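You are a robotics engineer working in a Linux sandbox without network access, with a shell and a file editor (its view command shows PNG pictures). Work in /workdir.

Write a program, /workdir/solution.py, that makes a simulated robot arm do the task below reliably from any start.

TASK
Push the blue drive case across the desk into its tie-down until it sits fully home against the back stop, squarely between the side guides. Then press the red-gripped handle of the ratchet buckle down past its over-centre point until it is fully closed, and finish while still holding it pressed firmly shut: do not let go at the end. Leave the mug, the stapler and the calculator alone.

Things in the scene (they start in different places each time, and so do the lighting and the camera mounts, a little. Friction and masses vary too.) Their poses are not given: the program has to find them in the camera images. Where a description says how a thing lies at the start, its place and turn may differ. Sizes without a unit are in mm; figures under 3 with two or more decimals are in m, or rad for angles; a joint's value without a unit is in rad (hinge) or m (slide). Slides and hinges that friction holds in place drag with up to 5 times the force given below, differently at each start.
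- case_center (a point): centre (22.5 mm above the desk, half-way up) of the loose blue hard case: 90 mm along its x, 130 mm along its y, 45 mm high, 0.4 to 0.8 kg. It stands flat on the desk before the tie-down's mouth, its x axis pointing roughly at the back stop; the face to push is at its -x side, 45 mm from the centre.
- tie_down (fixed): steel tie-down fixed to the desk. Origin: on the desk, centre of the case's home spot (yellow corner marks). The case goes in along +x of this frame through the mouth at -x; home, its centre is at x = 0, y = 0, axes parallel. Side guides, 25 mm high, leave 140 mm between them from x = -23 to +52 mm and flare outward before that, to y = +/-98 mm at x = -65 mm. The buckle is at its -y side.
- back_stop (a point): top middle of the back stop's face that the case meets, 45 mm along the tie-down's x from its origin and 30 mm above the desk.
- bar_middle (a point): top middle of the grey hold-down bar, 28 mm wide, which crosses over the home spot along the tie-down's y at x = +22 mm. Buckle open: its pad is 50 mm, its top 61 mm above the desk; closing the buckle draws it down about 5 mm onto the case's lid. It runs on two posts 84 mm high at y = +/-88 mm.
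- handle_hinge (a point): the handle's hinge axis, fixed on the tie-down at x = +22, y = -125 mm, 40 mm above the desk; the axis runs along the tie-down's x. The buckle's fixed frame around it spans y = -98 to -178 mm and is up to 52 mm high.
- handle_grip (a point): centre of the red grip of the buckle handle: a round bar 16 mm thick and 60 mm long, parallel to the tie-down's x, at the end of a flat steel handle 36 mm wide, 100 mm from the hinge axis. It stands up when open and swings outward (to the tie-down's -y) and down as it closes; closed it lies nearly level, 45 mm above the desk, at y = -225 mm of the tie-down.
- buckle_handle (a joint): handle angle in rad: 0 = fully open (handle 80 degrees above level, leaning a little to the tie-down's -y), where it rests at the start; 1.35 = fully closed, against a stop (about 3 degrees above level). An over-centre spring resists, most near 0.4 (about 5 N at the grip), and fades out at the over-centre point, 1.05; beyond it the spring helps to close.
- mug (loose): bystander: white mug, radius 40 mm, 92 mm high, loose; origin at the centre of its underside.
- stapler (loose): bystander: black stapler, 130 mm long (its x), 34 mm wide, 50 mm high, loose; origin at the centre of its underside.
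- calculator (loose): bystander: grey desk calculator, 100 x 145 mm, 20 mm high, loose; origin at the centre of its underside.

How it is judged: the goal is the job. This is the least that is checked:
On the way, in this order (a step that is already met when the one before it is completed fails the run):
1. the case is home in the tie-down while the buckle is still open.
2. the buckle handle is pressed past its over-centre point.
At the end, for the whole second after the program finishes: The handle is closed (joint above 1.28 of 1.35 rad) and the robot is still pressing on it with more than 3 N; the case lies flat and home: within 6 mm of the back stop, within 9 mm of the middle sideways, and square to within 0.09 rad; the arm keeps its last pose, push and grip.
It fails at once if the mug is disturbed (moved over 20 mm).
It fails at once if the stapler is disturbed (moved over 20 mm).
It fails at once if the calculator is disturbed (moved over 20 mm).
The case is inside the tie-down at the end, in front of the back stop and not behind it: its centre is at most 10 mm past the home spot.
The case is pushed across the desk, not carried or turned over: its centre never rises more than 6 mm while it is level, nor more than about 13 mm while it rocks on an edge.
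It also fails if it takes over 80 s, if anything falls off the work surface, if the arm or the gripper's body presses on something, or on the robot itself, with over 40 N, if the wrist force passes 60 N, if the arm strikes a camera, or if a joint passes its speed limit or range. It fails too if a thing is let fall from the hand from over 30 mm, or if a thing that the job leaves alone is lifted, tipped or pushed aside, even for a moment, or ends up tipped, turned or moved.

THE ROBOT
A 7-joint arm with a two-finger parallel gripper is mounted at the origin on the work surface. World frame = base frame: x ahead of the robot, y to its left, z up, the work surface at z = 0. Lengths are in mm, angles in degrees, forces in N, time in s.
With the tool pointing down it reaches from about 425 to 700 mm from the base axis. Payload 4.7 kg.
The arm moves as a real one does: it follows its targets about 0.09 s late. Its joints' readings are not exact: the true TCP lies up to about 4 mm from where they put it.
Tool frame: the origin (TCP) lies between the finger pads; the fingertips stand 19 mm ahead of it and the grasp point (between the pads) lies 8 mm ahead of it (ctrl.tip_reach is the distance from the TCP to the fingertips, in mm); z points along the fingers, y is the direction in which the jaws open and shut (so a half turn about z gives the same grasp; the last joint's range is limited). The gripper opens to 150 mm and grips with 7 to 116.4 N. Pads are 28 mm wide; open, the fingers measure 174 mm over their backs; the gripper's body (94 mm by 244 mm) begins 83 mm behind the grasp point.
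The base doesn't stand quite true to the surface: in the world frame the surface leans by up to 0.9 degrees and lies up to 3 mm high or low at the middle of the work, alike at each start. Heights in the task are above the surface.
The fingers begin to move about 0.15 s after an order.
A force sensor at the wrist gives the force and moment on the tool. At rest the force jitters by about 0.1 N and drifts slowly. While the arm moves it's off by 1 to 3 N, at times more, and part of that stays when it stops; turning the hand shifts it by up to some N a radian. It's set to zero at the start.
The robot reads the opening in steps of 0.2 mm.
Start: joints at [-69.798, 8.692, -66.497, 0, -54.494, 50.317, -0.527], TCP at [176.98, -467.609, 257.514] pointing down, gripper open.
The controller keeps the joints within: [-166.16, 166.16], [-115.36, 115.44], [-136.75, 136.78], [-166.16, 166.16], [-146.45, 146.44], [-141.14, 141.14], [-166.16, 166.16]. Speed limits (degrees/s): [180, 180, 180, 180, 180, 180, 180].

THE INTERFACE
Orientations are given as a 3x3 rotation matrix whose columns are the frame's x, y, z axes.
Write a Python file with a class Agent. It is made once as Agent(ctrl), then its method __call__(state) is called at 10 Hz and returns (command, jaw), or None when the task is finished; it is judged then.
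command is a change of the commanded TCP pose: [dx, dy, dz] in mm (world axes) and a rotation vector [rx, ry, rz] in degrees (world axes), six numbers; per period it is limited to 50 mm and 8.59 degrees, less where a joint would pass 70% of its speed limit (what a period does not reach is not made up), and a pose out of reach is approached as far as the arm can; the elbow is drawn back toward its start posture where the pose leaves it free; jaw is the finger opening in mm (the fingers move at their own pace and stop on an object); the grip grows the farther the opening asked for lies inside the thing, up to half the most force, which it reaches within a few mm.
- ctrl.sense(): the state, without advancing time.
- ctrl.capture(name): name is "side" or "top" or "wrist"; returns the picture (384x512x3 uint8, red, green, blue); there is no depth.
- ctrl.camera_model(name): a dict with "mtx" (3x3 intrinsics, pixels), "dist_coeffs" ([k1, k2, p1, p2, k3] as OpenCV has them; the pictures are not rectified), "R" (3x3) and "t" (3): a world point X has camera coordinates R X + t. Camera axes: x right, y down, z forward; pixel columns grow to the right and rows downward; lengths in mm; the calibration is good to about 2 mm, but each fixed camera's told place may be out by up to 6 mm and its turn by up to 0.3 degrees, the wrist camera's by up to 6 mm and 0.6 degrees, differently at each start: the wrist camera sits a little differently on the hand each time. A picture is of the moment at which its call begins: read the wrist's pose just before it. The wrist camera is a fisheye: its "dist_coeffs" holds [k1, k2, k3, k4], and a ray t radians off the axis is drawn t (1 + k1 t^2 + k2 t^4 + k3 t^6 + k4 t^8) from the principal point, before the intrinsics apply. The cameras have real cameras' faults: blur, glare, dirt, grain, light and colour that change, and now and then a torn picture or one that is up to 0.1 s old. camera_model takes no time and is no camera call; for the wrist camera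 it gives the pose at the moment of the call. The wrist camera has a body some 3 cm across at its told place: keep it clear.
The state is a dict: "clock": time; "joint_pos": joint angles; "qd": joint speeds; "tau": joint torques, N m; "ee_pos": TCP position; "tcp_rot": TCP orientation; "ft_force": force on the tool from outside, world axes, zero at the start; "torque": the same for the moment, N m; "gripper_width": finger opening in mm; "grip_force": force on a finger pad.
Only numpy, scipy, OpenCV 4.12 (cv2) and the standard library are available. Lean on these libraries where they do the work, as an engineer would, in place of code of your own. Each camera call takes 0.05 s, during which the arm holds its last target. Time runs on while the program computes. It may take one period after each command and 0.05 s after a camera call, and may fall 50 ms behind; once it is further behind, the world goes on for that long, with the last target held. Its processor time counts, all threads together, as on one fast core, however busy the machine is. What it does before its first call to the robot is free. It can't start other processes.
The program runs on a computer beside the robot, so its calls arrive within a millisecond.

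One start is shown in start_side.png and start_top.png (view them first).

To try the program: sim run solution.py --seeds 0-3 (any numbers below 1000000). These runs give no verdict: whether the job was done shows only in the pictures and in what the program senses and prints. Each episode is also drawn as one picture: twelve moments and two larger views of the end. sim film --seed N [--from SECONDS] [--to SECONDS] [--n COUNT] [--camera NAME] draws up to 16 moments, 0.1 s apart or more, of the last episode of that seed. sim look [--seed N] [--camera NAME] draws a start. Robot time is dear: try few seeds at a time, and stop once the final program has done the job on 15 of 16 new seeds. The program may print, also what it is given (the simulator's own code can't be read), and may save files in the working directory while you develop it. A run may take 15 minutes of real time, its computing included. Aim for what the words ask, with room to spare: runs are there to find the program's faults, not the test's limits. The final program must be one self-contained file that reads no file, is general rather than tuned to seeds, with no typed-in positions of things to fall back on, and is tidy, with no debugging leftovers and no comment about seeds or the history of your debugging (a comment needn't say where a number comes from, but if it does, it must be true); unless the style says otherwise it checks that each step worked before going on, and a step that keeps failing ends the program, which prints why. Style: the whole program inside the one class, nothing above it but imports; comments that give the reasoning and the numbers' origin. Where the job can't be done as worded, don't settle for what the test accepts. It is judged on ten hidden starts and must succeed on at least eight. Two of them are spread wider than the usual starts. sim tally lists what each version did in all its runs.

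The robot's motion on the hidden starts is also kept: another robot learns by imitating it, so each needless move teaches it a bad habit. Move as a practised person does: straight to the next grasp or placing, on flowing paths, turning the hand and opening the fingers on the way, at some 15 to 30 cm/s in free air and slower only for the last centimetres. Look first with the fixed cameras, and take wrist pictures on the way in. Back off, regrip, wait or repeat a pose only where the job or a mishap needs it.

View /workdir/start_side.png

View /workdir/start_top.png

```bash
cd /workdir; ls -la; sim --help; sim run --help; sim look --help; sim film --help; nproc; python3 -c "import cv2,scipy,numpy;print(cv2.__version__,scipy.__version__,numpy.__version__)"
```

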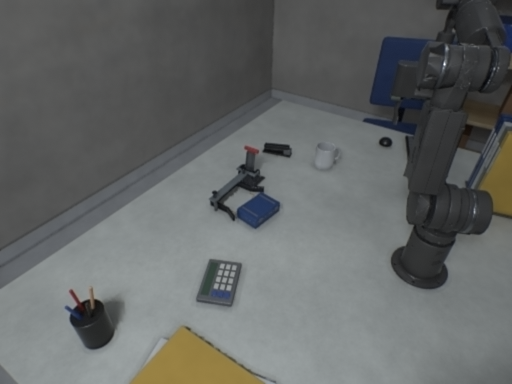

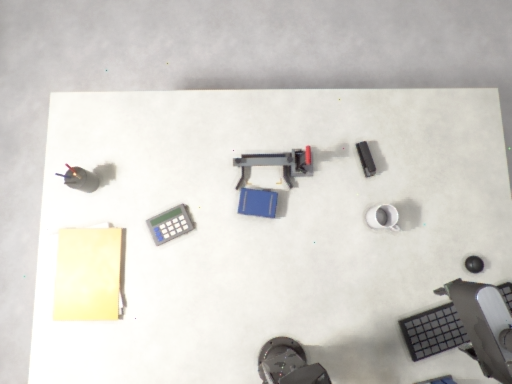

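```text
total 392
drwxr-xr-x  3 agent agent   4096 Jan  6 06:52 .
drwxr-xr-x 23 root  root    4096 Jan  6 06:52 ..
drwxr-xr-x  2 agent agent   4096 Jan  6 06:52 pics
-rw-r--r--  1 agent agent 184492 Jan  1  1970 start_side.png
-rw-r--r--  1 agent agent 197421 Jan  1  1970 start_top.png
usage: sim [-h] {run,look,film,tally} ...

positional arguments:
  {run,look,film,tally}

options:
  -h, --help            show this help message and exit
usage: sim run [-h] [--seeds SEEDS] [--film] program

positional arguments:
  program

options:
  -h, --help     show this help message and exit
  --seeds SEEDS
  --film
usage: sim look [-h] [--seed SEED] [--camera CAMERA]

options:
  -h, --help       show this help message and exit
  --seed SEED
  --camera CAMERA
usage: sim film [-h] [--seed SEED] [--from START] [--to STOP] [--n N]
                [--camera CAMERA]

options:
  -h, --help       show this help message and exit
  --seed SEED
  --from START
  --to STOP
  --n N
  --camera CAMERA
4
4.12.0 1.16.1 2.3.5
```

```bash
cd /workdir; ls pics; for s in 1 2 3; do sim look --seed $s; done; sim look --seed 1 --camera wrist; ls -la pics; sim tally
```

```text
picture: /workdir/pics/look_1.png
picture: /workdir/pics/look_2.png
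picture: /workdir/pics/look_3.png
picture: /workdir/pics/look_4.png
total 820
drwxr-xr-x 2 agent agent   4096 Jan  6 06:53 .
drwxr-xr-x 3 agent agent   4096 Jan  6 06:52 ..
-rw-r--r-- 1 agent agent 190892 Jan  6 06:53 look_1.png
-rw-r--r-- 1 agent agent 187894 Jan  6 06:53 look_2.png
-rw-r--r-- 1 agent agent 192546 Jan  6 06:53 look_3.png
-rw-r--r-- 1 agent agent 252837 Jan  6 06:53 look_4.png
no runs yet
```

```bash
cd /workdir; for s in 1 2 3 4 5 6 7 8 9; do sim look --seed $s --camera top; done; python3 -c "
import cv2,numpy as np
I=[cv2.imread(f'pics/look_{i}.png') for i in range(1,14)]
print([i.shape for i in I])
cv2.imwrite('m1.png',np.vstack([np.hstack(I[0:2]),np.hstack(I[2:4])]))
cv2.imwrite('m2.png',np.vstack([np.hstack(I[4+3*k:7+3*k]) for k in range(3)]))
"
```

View /workdir/m1.png

View /workdir/m2.png

```text
picture: /workdir/pics/look_5.png
picture: /workdir/pics/look_6.png
picture: /workdir/pics/look_7.png
picture: /workdir/pics/look_8.png
picture: /workdir/pics/look_9.png
picture: /workdir/pics/look_10.png
picture: /workdir/pics/look_11.png
picture: /workdir/pics/look_12.png
picture: /workdir/pics/look_13.png
[(384, 512, 3), (384, 512, 3), (384, 512, 3), (384, 512, 3), (384, 512, 3), (384, 512, 3), (384, 512, 3), (384, 512, 3), (384, 512, 3), (384, 512, 3), (384, 512, 3), (384, 512, 3), (384, 512, 3)]
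```

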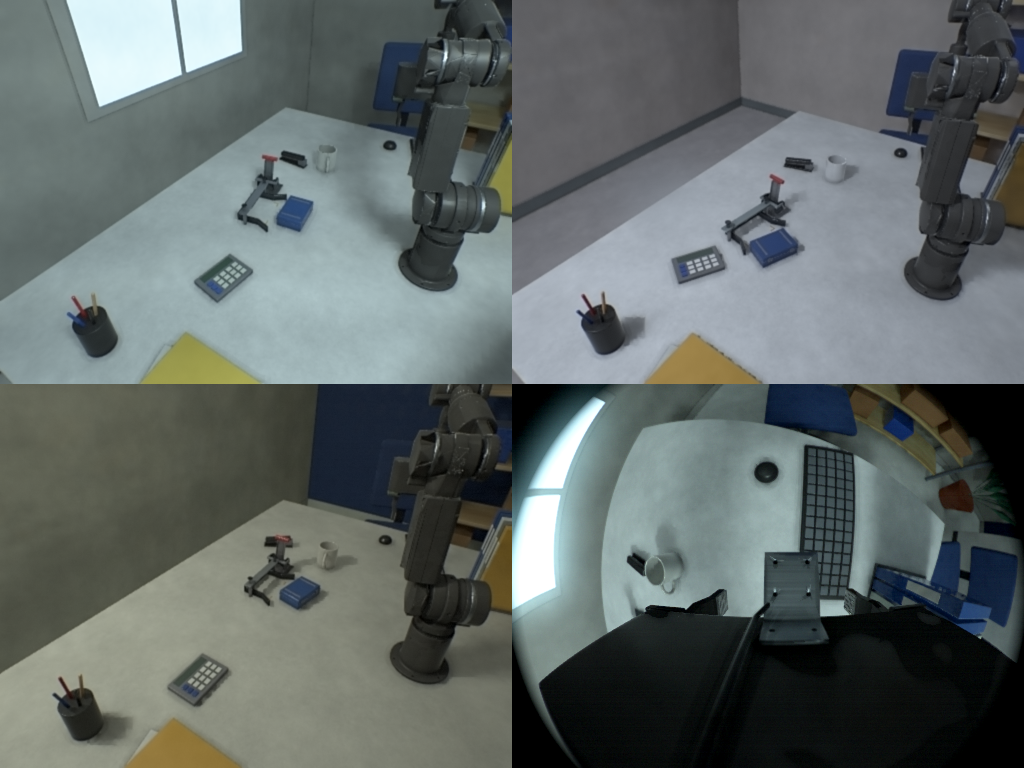

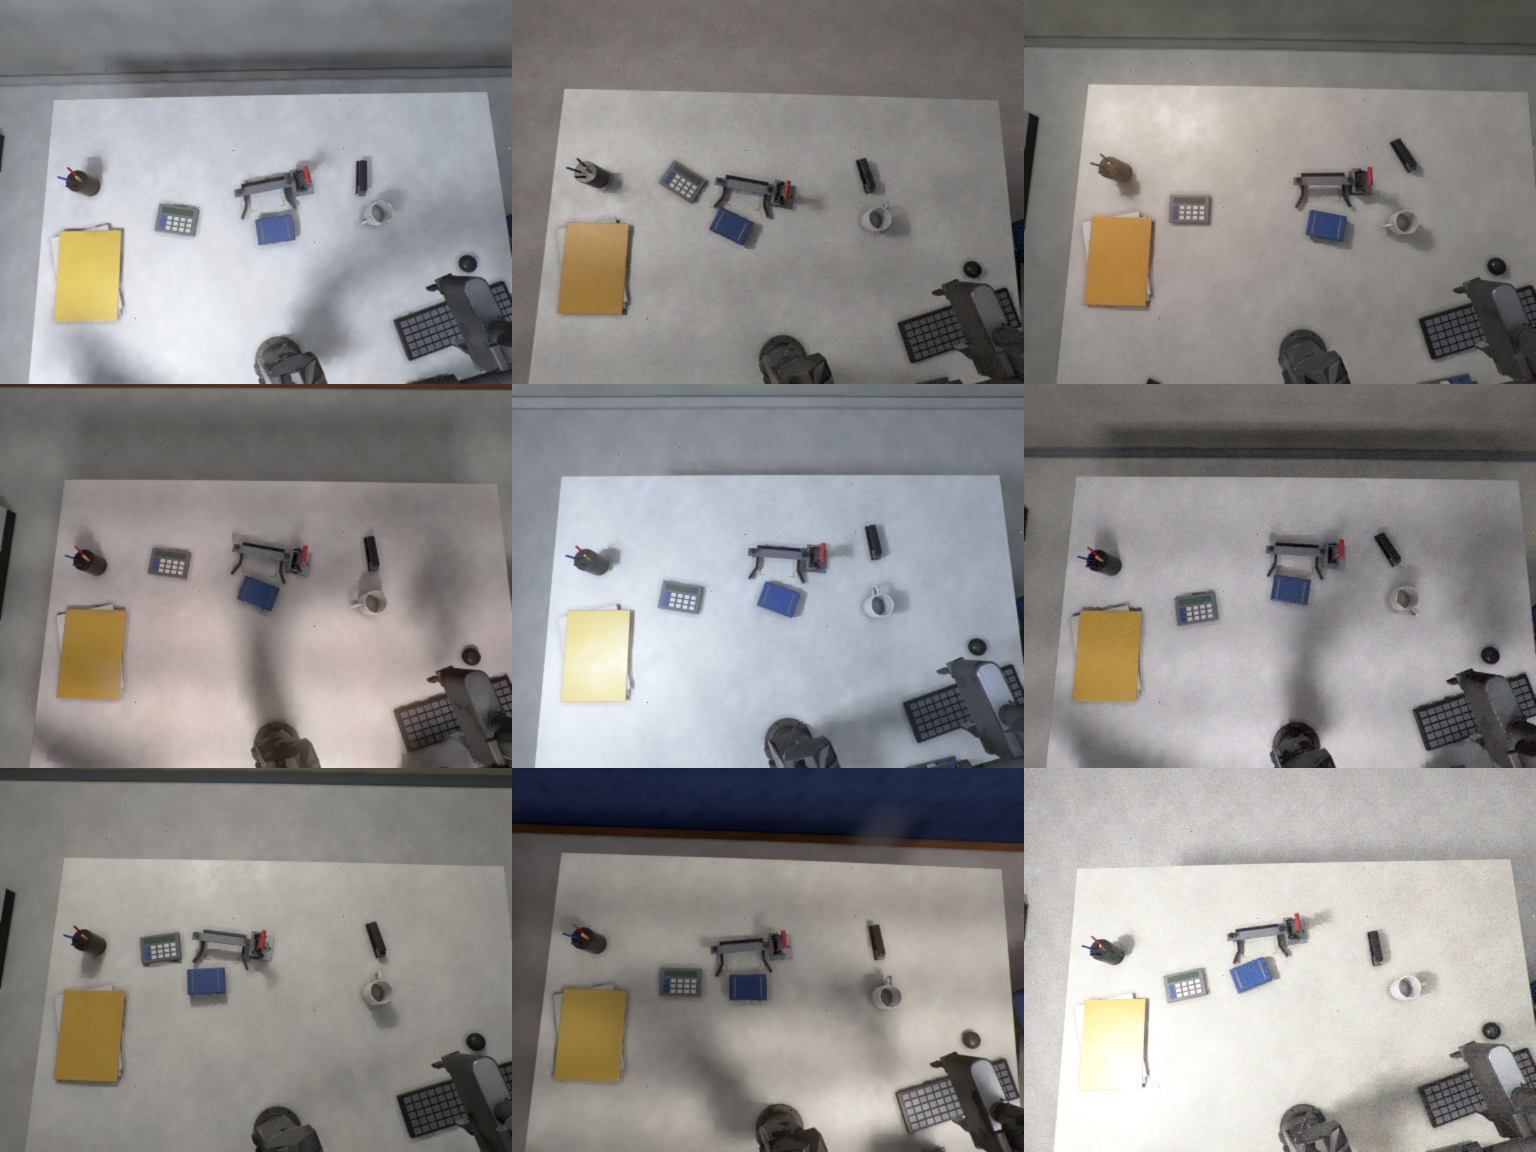

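```bash
cd /workdir; mkdir -p data; cat > probe.py <<'E'
import numpy as np, pickle, glob, time
class Agent:
    def __init__(s, ctrl):
        s.c=ctrl
    def __call__(s, st):
        c=s.c
        d={'st':st}
        for n in ('top','side','wrist'):
            d[n]=(c.camera_model(n),[c.capture(n) for _ in range(2 if n!='wrist' else 1)])
        k=len(glob.glob('/workdir/data/p_*.pkl'))
        pickle.dump(d,open(f'/workdir/data/p_{int(time.time()*1000)}.pkl','wb'))
        print(c.tip_reach, [a for a in dir(c) if a[0]!='_'])
        if k==0: print(st,[d[n][0] for n in ('top','side','wrist')])
        return None
E
sim run probe.py --seeds 0-0; sim run probe.py --seeds 1-7; ls data; sim tally
```

```text
seed 0: ran (1.55 s)
  peaks (forces smoothed over 0.04 s; joint_speed as a share of its limit): {'wrist_N': 4.37, 'joint_speed': 0.02}
  printed:
    19.0 ['PlanningError', 'camera_model', 'capture', 'sense', 'tip_reach']
    {'clock': 0.0, 'joint_pos': array([-69.55550522,   9.11097097, -67.13033732,   0.25731696,
           -54.79110286,  50.08458049,  -0.53096369]), 'qd': array([-0.21022497, -0.77803583,  1.53371344, -0.09131288,  0.71955039,
            3.78487487,  0.04392423]), 'tau': array([ -0.23655928, -28.70261055,  22.79600636,  -0.91265713,
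             2.6755012 ,   0.08003818,   0.05323403]), 'ee_pos': array([ 179.25187844, -462.18325422,  248.48705317]), 'tcp_rot': array([[-0.35897818,  0.93334192, -0.00274295],
           [ 0.93314327,  0.35895992,  0.01978435],
           [ 0.01945017,  0.00454259, -0.99980051]]), 'ft_force': array([0., 0., 0.]), 'torque': array([-0.00169411, -0.00109581, -0.0025482 ]), 'grip_force': 0.0, 'gripper_width': 149.91000000000003} [{'mtx': array([[347.904,   0.   , 258.196],
           [  0.   , 347.456, 191.476],
           [  0.   ,   0.   ,   1.   ]]), 'dist_coeffs': array([-5.412e-02,  6.110e-02, -9.800e-04, -9.000e-05, -2.060e-02]), 'R': array([[-0.00730424, -0.99996916, -0.00288715],
           [-0.98507763,  0.00769189, -0.17193866],
           [ 0.17195556,  0.00158818, -0.98510343]]), 't': array([  55.82671565,  576.63734648, 1149.19290306])}, {'mtx': array([[342.16533333,   0.        , 255.5       ],
           [  0.        , 342.16533333, 191.5       ],
           [  0.        ,   0.        ,   1.        ]]), 'dist_coeffs': array([-0.05,  0.06,  0.  ,  0.  ,  0.  ]), 'R': array([[-0.81628562, -0.57758692,  0.00843433],
           [-0.3454305 ,  0.47637928, -0.80854224],
           [ 0.46298548, -0.66291488, -0.58837769]]), 't': array([493.17615772, 253.48112539, 987.09091158])}, {'mtx': array([[171.128,   0.   , 270.308],
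           [  0.   , 171.416, 194.82 ],
           [  0.   ,   0.   ,   1.   ]]), 'dist_coeffs': array([-0.01836, -0.00679,  0.00144, -0.0001 ]), 'R': array([[-0.93334743, -0.35892883, -0.00571492],
           [-0.35120622,  0.90974031,  0.22141986],
           [-0.07427488,  0.20866877, -0.97516183]]), 't': array([ 10.5408485 , 454.28133135, 546.69495882])}]
1 run
seed 1: ran (1.55 s)
  peaks (forces smoothed over 0.04 s; joint_speed as a share of its limit): {'wrist_N': 4.37, 'joint_speed': 0.02}
  printed:
    19.0 ['PlanningError', 'camera_model', 'capture', 'sense', 'tip_reach']
seed 2: ran (1.55 s)
  peaks (forces smoothed over 0.04 s; joint_speed as a share of its limit): {'wrist_N': 4.37, 'joint_speed': 0.02}
  printed:
    19.0 ['PlanningError', 'camera_model', 'capture', 'sense', 'tip_reach']
seed 3: ran (1.55 s)
  peaks (forces smoothed over 0.04 s; joint_speed as a share of its limit): {'wrist_N': 4.37, 'joint_speed': 0.02}
  printed:
    19.0 ['PlanningError', 'camera_model', 'capture', 'sense', 'tip_reach']
seed 4: ran (1.55 s)
  peaks (forces smoothed over 0.04 s; joint_speed as a share of its limit): {'wrist_N': 4.37, 'joint_speed': 0.02}
  printed:
    19.0 ['PlanningError', 'camera_model', 'capture', 'sense', 'tip_reach']
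seed 5: ran (1.55 s)
  peaks (forces smoothed over 0.04 s; joint_speed as a share of its limit): {'wrist_N': 4.37, 'joint_speed': 0.02}
  printed:
    19.0 ['PlanningError', 'camera_model', 'capture', 'sense', 'tip_reach']
seed 6: ran (1.55 s)
  peaks (forces smoothed over 0.04 s; joint_speed as a share of its limit): {'wrist_N': 4.37, 'joint_speed': 0.02}
  printed:
    19.0 ['PlanningError', 'camera_model', 'capture', 'sense', 'tip_reach']
seed 7: ran (1.55 s)
  peaks (forces smoothed over 0.04 s; joint_speed as a share of its limit): {'wrist_N': 4.37, 'joint_speed': 0.02}
  printed:
    19.0 ['PlanningError', 'camera_model', 'capture', 'sense', 'tip_reach']
7 run
p_1799218418250.pkl
p_1799218421448.pkl
p_1799218421606.pkl
p_1799218421715.pkl
p_1799218421719.pkl
p_1799218424251.pkl
p_1799218424320.pkl
p_1799218424368.pkl
version 1, probe.py: 8 runs, on seeds 0-7; peak wrist force 4 N, highest fall 0 mm, largest shift of a thing to be left alone 0 mm
The program as it stands hasn't run.
```

```bash
cd /workdir; cat > v1.py <<'E'
import pickle,glob,cv2,numpy as np
np.set_printoptions(precision=3,suppress=True)
rows=[]
for f in sorted(glob.glob('data/p_*.pkl')):
    d=pickle.load(open(f,'rb'))
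    r=[]
    for n in ('top','side','wrist'):
        m,ims=d[n]
        C=-m['R'].T@m['t']
        if n=='wrist':
            R=d['st']['tcp_rot']; print(n,R.T@(C-d['st']['ee_pos']),(R.T@m['R'].T).ravel()); continue
        print(n,C)
        uv=cv2.projectPoints(np.array([[600.,0,20]]),cv2.Rodrigues(m['R'])[0],m['t'],m['mtx'],m['dist_coeffs'])[0].ravel().astype(int)
        r.append(cv2.resize(ims[0][uv[1]-55:uv[1]+55,uv[0]-75:uv[0]+75,::-1],None,fx=3,fy=3,interpolation=cv2.INTER_CUBIC))
    rows.append(np.hstack(r))
cv2.imwrite('m1.png',np.vstack([np.hstack(rows[2*k:2*k+2]) for k in range(4)]))
E
python3 v1.py
```

View /workdir/m1.png

```text
top [ 370.83    49.564 1231.381]
side [ 33.124 818.456 781.573]
wrist [ -64.739    7.489 -185.364] [ 0.     0.979  0.202 -1.    -0.     0.001  0.001 -0.202  0.979]
top [ 377.667   60.168 1258.739]
side [ 12.667 842.307 782.292]
wrist [ -64.742    7.469 -185.386] [ 0.     0.979  0.202 -1.    -0.     0.001  0.001 -0.202  0.979]
top [ 353.234   60.04  1252.415]
side [ 32.629 832.718 796.055]
wrist [ -64.747    7.478 -185.387] [ 0.     0.979  0.202 -1.    -0.     0.001  0.001 -0.202  0.979]
top [ 364.641   76.97  1257.851]
side [ 28.81  836.549 817.814]
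wrist [ -64.76     7.448 -185.382] [ 0.     0.979  0.202 -1.    -0.     0.001  0.001 -0.202  0.979]
top [ 354.276   46.921 1255.747]
side [ 48.2   805.508 810.539]
wrist [ -64.74     7.467 -185.381] [ 0.     0.979  0.202 -1.    -0.     0.001  0.001 -0.202  0.979]
top [ 390.382   45.915 1245.978]
side [ 33.219 818.957 794.837]
wrist [ -64.76     7.488 -185.378] [ 0.     0.979  0.202 -1.    -0.     0.001  0.001 -0.202  0.979]
top [ 350.099   50.687 1236.374]
side [ 14.596 814.102 801.91 ]
wrist [ -64.737    7.492 -185.38 ] [ 0.     0.979  0.202 -1.    -0.     0.001  0.001 -0.202  0.979]
top [ 363.226   71.924 1243.574]
side [ 15.631 829.382 801.413]
wrist [ -64.751    7.467 -185.371] [ 0.     0.979  0.202 -1.    -0.     0.001  0.001 -0.202  0.979]
```

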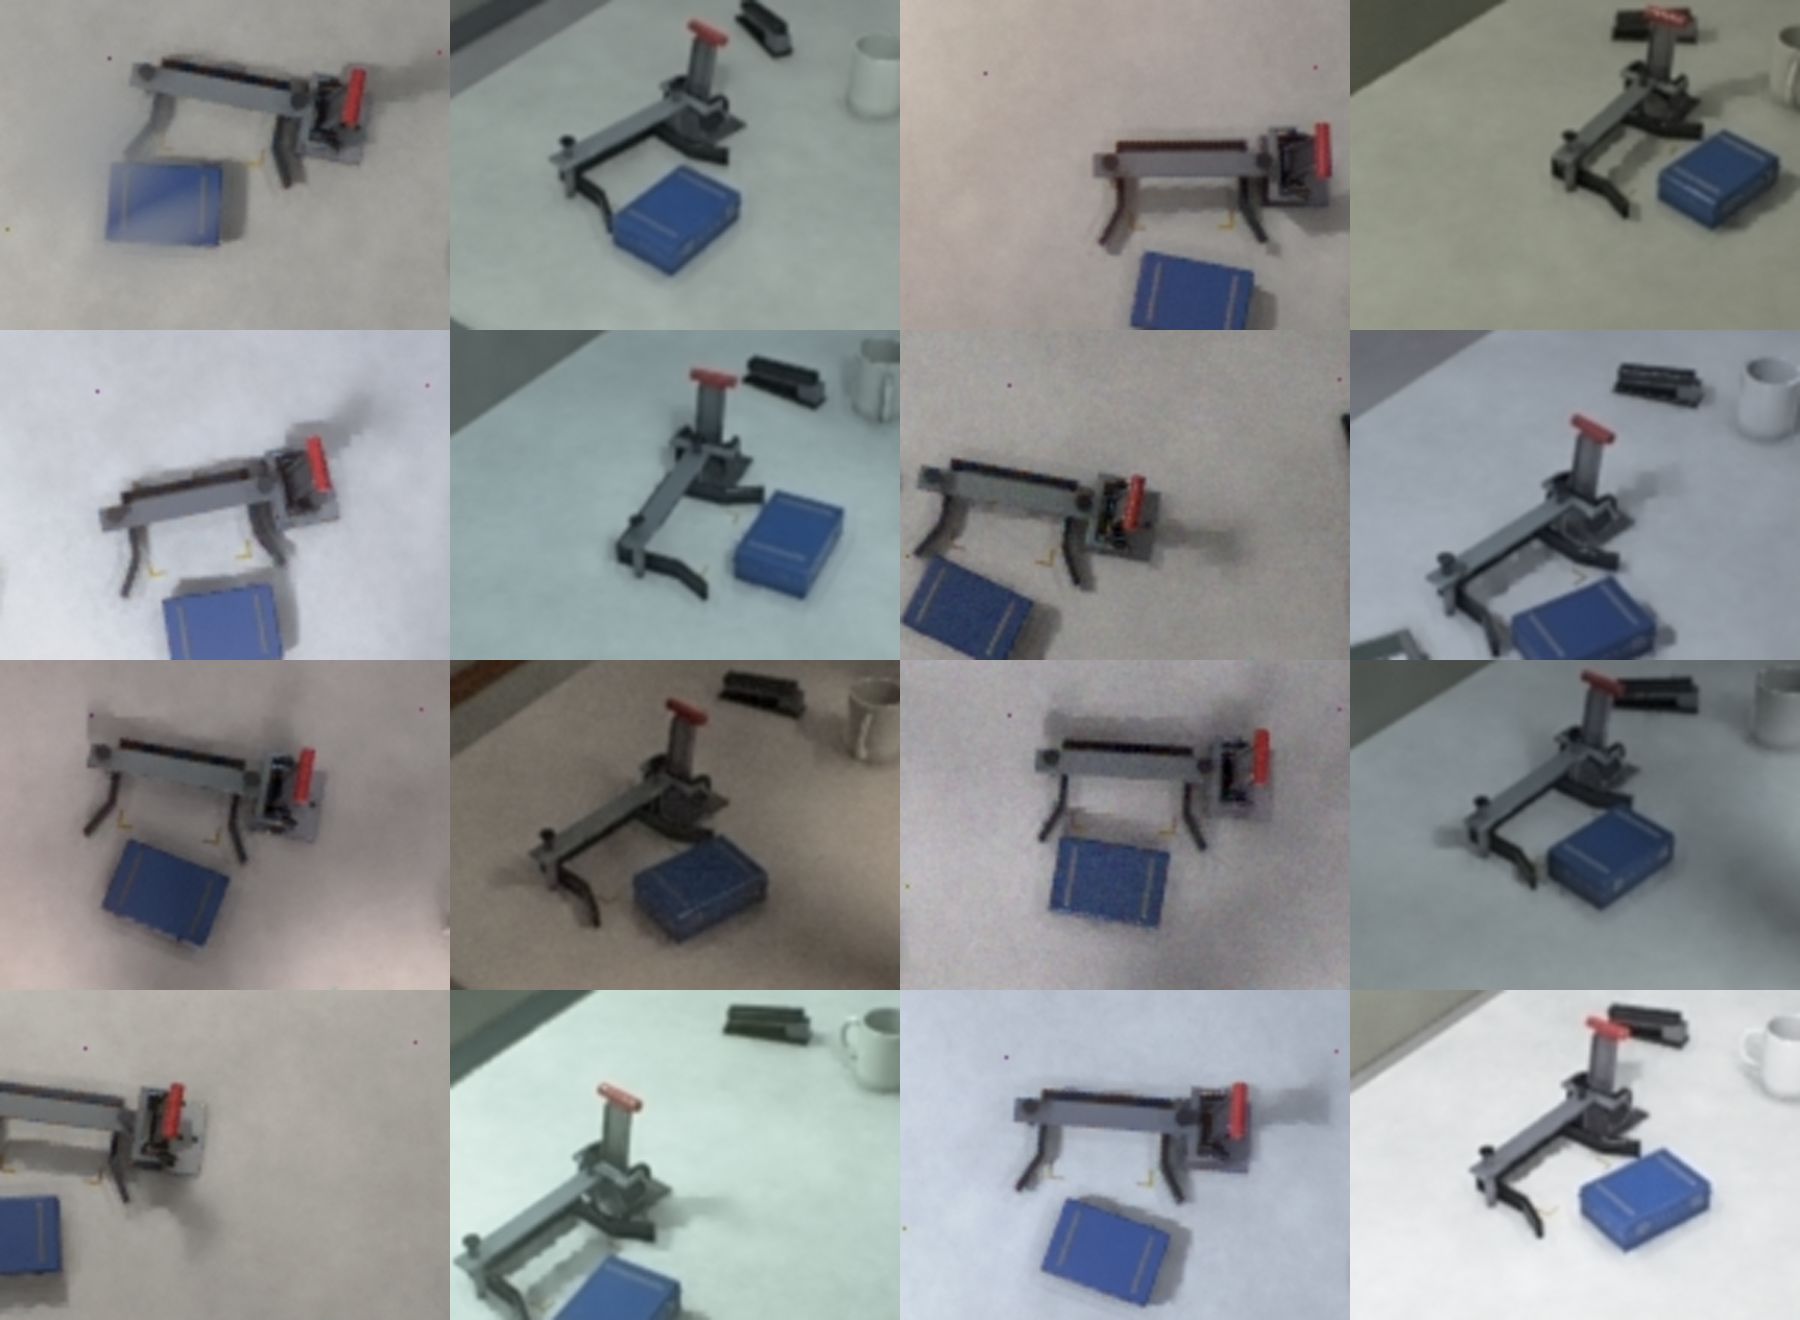

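```bash
cd /workdir; cat > rough.py <<'E'
import numpy as np, cv2
def rot(a): return np.array([[np.cos(a),-np.sin(a),0],[np.sin(a),np.cos(a),0],[0,0,1]])
def project(m,P):
    X=P@m['R'].T+m['t']; d=m['dist_coeffs']
    if len(d)==4:
        r=np.hypot(X[...,0],X[...,1])+1e-9; t=np.arctan2(r,X[...,2]); t2=t*t
        xy=X[...,:2]*(t*(1+t2*(d[0]+t2*(d[1]+t2*(d[2]+t2*d[3]))))/r)[...,None]
    else:
        x,y=X[...,0]/X[...,2],X[...,1]/X[...,2]; r2=x*x+y*y; k=1+r2*(d[0]+r2*(d[1]+r2*d[4]))
        xy=np.stack([x*k+2*d[2]*x*y+d[3]*(r2+2*x*x),y*k+d[2]*(r2+2*y*y)+2*d[3]*x*y],-1)
    K=m['mtx']; return xy*[K[0,0],K[1,1]]+K[:2,2]
def ortho(m,im,pose,z,xr,yr,res):
    gx,gy=np.meshgrid(np.arange(xr[1],xr[0],-res),np.arange(yr[1],yr[0],-res),indexing='ij')
    P=np.stack([gx,gy,gx*0+z],-1)@rot(pose[2]).T+[pose[0],pose[1],0]
    uv=project(m,P).astype(np.float32)
    return cv2.remap(im,uv[...,0],uv[...,1],cv2.INTER_CUBIC)
def rough(m,im):
    o=ortho(m,im,(0,0,0),45,(300,850),(-400,400),3).astype(np.float32)
    o=cv2.GaussianBlur(o,(0,0),1)/np.median(o,(0,1))
    b=(o[...,2]-o[...,0])/(o.sum(-1)+.1)
    n,l,s,c=cv2.connectedComponentsWithStats((b>.09).astype(np.uint8))
    k=1+np.argmax(s[1:,4]); P=np.array([850,400])-3*np.argwhere(l==k)
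    (cx,cy),_,a=cv2.minAreaRect(P.astype(np.float32)); a=np.radians((a+45)%90-45)
    r=ortho(m,im,(0,0,0),140,(300,850),(-400,400),3).astype(np.float32)
    r=cv2.GaussianBlur(r,(0,0),1)/np.median(r,(0,1))
    rr=(r[...,0]-r[...,1])/(r.sum(-1)+.1)
    n,l,s,c=cv2.connectedComponentsWithStats((rr>.12).astype(np.uint8))
    g=np.array([850,400])-3*c[1:,::-1]
    g=g[np.argmin(np.linalg.norm(g-[cx+160,cy-140],axis=1)+1000*(s[1:,4]<30))]
    G=cv2.GaussianBlur(im.astype(np.float32).mean(-1),(0,0),1)
    M=np.array([[22+dx,y,61] for y in range(-95,96,10) for dx in (-8,8)]+[[-23-42*t,s*(74+28*t),20] for t in np.linspace(0,1,10) for s in (1,-1)])
    best=None
    for t in np.radians(np.arange(-35,35,.5)):
        p=g-(rot(t)@[22,-142.4,0])[:2]
        uv=project(m,M@rot(t).T+[*p,0]).astype(np.float32)
        v=cv2.remap(G,uv[None,:,0].copy(),uv[None,:,1].copy(),1).mean()
        if best is None or v<best[0]: best=(v,np.array([*p,t]))
    return np.array([cx,cy,a]),best[1]
if __name__=='__main__':
    import pickle,glob
    np.set_printoptions(precision=1,suppress=True)
    for f in sorted(glob.glob('data/p_*.pkl')):
        d=pickle.load(open(f,'rb')); c,t=rough(d['top'][0],d['top'][1][0])
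        print(c*[1,1,57.3],t*[1,1,57.3],rot(t[2]).T@(c-t)*[1,1,57.3])
    print()
    for f in sorted(glob.glob('pics/look_*.png'),key=lambda s:int(s[10:-4]))[4:]:
        c,t=rough(d['top'][0],cv2.imread(f)[...,::-1].copy())
        print(f,c*[1,1,57.3],t*[1,1,57.3],rot(t[2]).T@(c-t)*[1,1,57.3])
E
for s in $(seq 10 45); do sim look --seed $s --camera top >/dev/null; done; python3 rough.py
```

```text
[558.1  73.2  -6.7] [671.4  12.1 -16. ] [-125.7   27.5    9.3]
[440.7 -77.1 -10.6] [570.6 -64.7   2.5] [-130.4   -6.7  -13.1]
[441.4  12.2   7.1] [574.6  46.5   6. ] [-136.1  -20.2    1.1]
[458.  186.3 -24.2] [571.2 145.6  -9.5] [-118.4   21.5  -14.7]
[515.6  71.7 -21. ] [646.5  64.4 -14.5] [-128.6  -25.7   -6.5]
[532.3  20.9  -8.1] [654.2   3.2  -7. ] [-123.2    2.7   -1.1]
[494.1 255.6   4.9] [614.7 208.9  -6. ] [-124.9   33.8   10.9]
[485.2  27.3 -20. ] [617.5  29.   -5.5] [-131.5  -14.4  -14.5]

pics/look_5.png [435.6   0.    7.1] [567.3  37.3   6.5] [-135.1  -22.1    0.6]
pics/look_6.png [449.8 190.6 -26.6] [559.1 148.1 -11. ] [-115.4   20.9  -15.6]
pics/look_7.png [446.  -95.4 -12.1] [574.7 -86.7   0.5] [-128.8   -7.6  -12.6]
pics/look_8.png [505.1  56.4 -22.8] [634.8  49.8 -15. ] [-127.   -27.2   -7.8]
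pics/look_9.png [485.2  27.3 -20. ] [617.5  29.   -5.5] [-131.5  -14.4  -14.5]
pics/look_10.png [518.   27.1  -9. ] [639.8   6.4  -9. ] [-123.5    1.4    0. ]
pics/look_11.png [495.4 236.5   3.2] [613.  186.9  -7.5] [-123.    33.8   10.7]
pics/look_12.png [473.5 133.    0. ] [597.4 154.9  -1. ] [-123.5  -24.1    1. ]
pics/look_13.png [516.4 165.2  21.8] [633.1 143.    8. ] [-112.5   38.2   13.8]
pics/look_14.png [533.5 -21.5   0. ] [668.6  -6.  -16.5] [-125.2  -53.2   16.5]
pics/look_15.png [494.8  48.5 -23.6] [624.8 -14.8 -15. ] [-141.9   27.5   -8.6]
pics/look_16.png [373.4 215.  -21.8] [514.2 223.4 -13. ] [-135.3  -39.8   -8.8]
pics/look_17.png [445.8 162.1 -23.6] [567.1 110.7  -5. ] [-125.4   40.6  -18.6]
pics/look_18.png [450.5 120.9  12.5] [568.4 130.2   6.5] [-118.1    4.1    6. ]
pics/look_19.png [528.6   8.4 -17.4] [649.1  21.4 -10.5] [-116.1  -34.8   -6.9]
pics/look_20.png [452.5 -12.5   0. ] [578.   -3.   -5.5] [-124.   -21.5    5.5]
pics/look_21.png [433. -29.   0.] [561.3 -27.8  -5. ] [-127.7  -12.4    5. ]
pics/look_22.png [537.7 120.5 -10. ] [655.8  95.9 -16.5] [-120.1   -9.9    6.5]
pics/look_23.png [492.1  70.9  -9.5] [610.1  27.8 -10.5] [-123.8   20.9    1. ]
pics/look_24.png [540.1  53.2  17.4] [673.9  96.4  -5.5] [-129.   -55.8   22.9]
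pics/look_25.png [438.7 135.1 -11.8] [556.4 123.9  -1. ] [-117.9    9.2  -10.8]
pics/look_26.png [483.5 144.   14.5] [587.4  96.4   4. ] [-100.3   54.8   10.5]
pics/look_27.png [473.2 158.5 -21. ] [547.1 104.5   2.5] [-71.5  57.1 -23.5]
pics/look_28.png [413.4 114.1 -16.4] [528.5 105.1  -1. ] [-115.3    7.   -15.4]
pics/look_29.png [484.6  13.2   7.4] [629.8  43.5  -6.5] [-140.9  -46.5   13.9]
pics/look_30.png [445.1  49.4  -8.5] [569.9  56.   -3. ] [-124.2  -13.1   -5.5]
pics/look_31.png [516.9  28.7 -16.4] [545.2 -39.   28. ] [  6.8  73.1 -44.4]
pics/look_32.png [386.2 154.2   2.5] [531.2 147.7 -17.5] [-140.3  -37.4   20. ]
pics/look_33.png [485.5 -60.7  -8.1] [616.9 -22.6  -3.5] [-128.8  -46.    -4.6]
pics/look_34.png [379.2 181.3 -10.5] [495.8 152.5   4. ] [-114.4   36.8  -14.5]
pics/look_35.png [416.   34.9 -14. ] [547.3  76.4  -7.5] [-124.8  -58.3   -6.5]
pics/look_36.png [461.7  92.6   2. ] [576.1  40.   -4. ] [-117.8   44.5    6. ]
pics/look_37.png [447.7  -4.5  -6. ] [592.   -7.8 -16.5] [-139.4  -37.8   10.5]
pics/look_38.png [419.3 176.4  15.9] [538.6 154.1   2.5] [-118.3   27.5   13.4]
pics/look_39.png [ 443.3 -117.8   24. ] [578.8 -41.8   5. ] [-141.6  -63.9   19. ]
pics/look_40.png [498.7  21.3   8.1] [618.3  11.4  -4.5] [-120.1    0.5   12.6]
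pics/look_41.png [456.2 112.5 -11.3] [579.5 129.4   5.5] [-124.4   -5.   -16.8]
pics/look_42.png [434.5 -11.    0. ] [557.2  41.1  -4. ] [-118.8  -60.5    4. ]
pics/look_43.png [500.1  33.7 -14. ] [592.2  -4.1   4. ] [-89.3  44.2 -18. ]
pics/look_44.png [477.5 108.1 -16.5] [582.3  51.2  -9.5] [-112.7   38.8   -7. ]
pics/look_45.png [501.6 113.6   9.9] [615.2 141.7   7. ] [-116.2  -14.     2.9]
pics/look_46.png [474.7 101.7  11.3] [620.2  59.2  -2.5] [-147.3   36.2   13.8]
pics/look_47.png [415. -68.   0.] [535.6 -28.1   6. ] [-124.1  -27.    -6. ]
pics/look_48.png [404.2  83.9   4.8] [520.3  70.5  18.5] [-105.8   49.5  -13.7]
pics/look_49.png [466.6 -49.4   9.5] [603.8 -60.6   2. ] [-136.7   16.     7.5]
```

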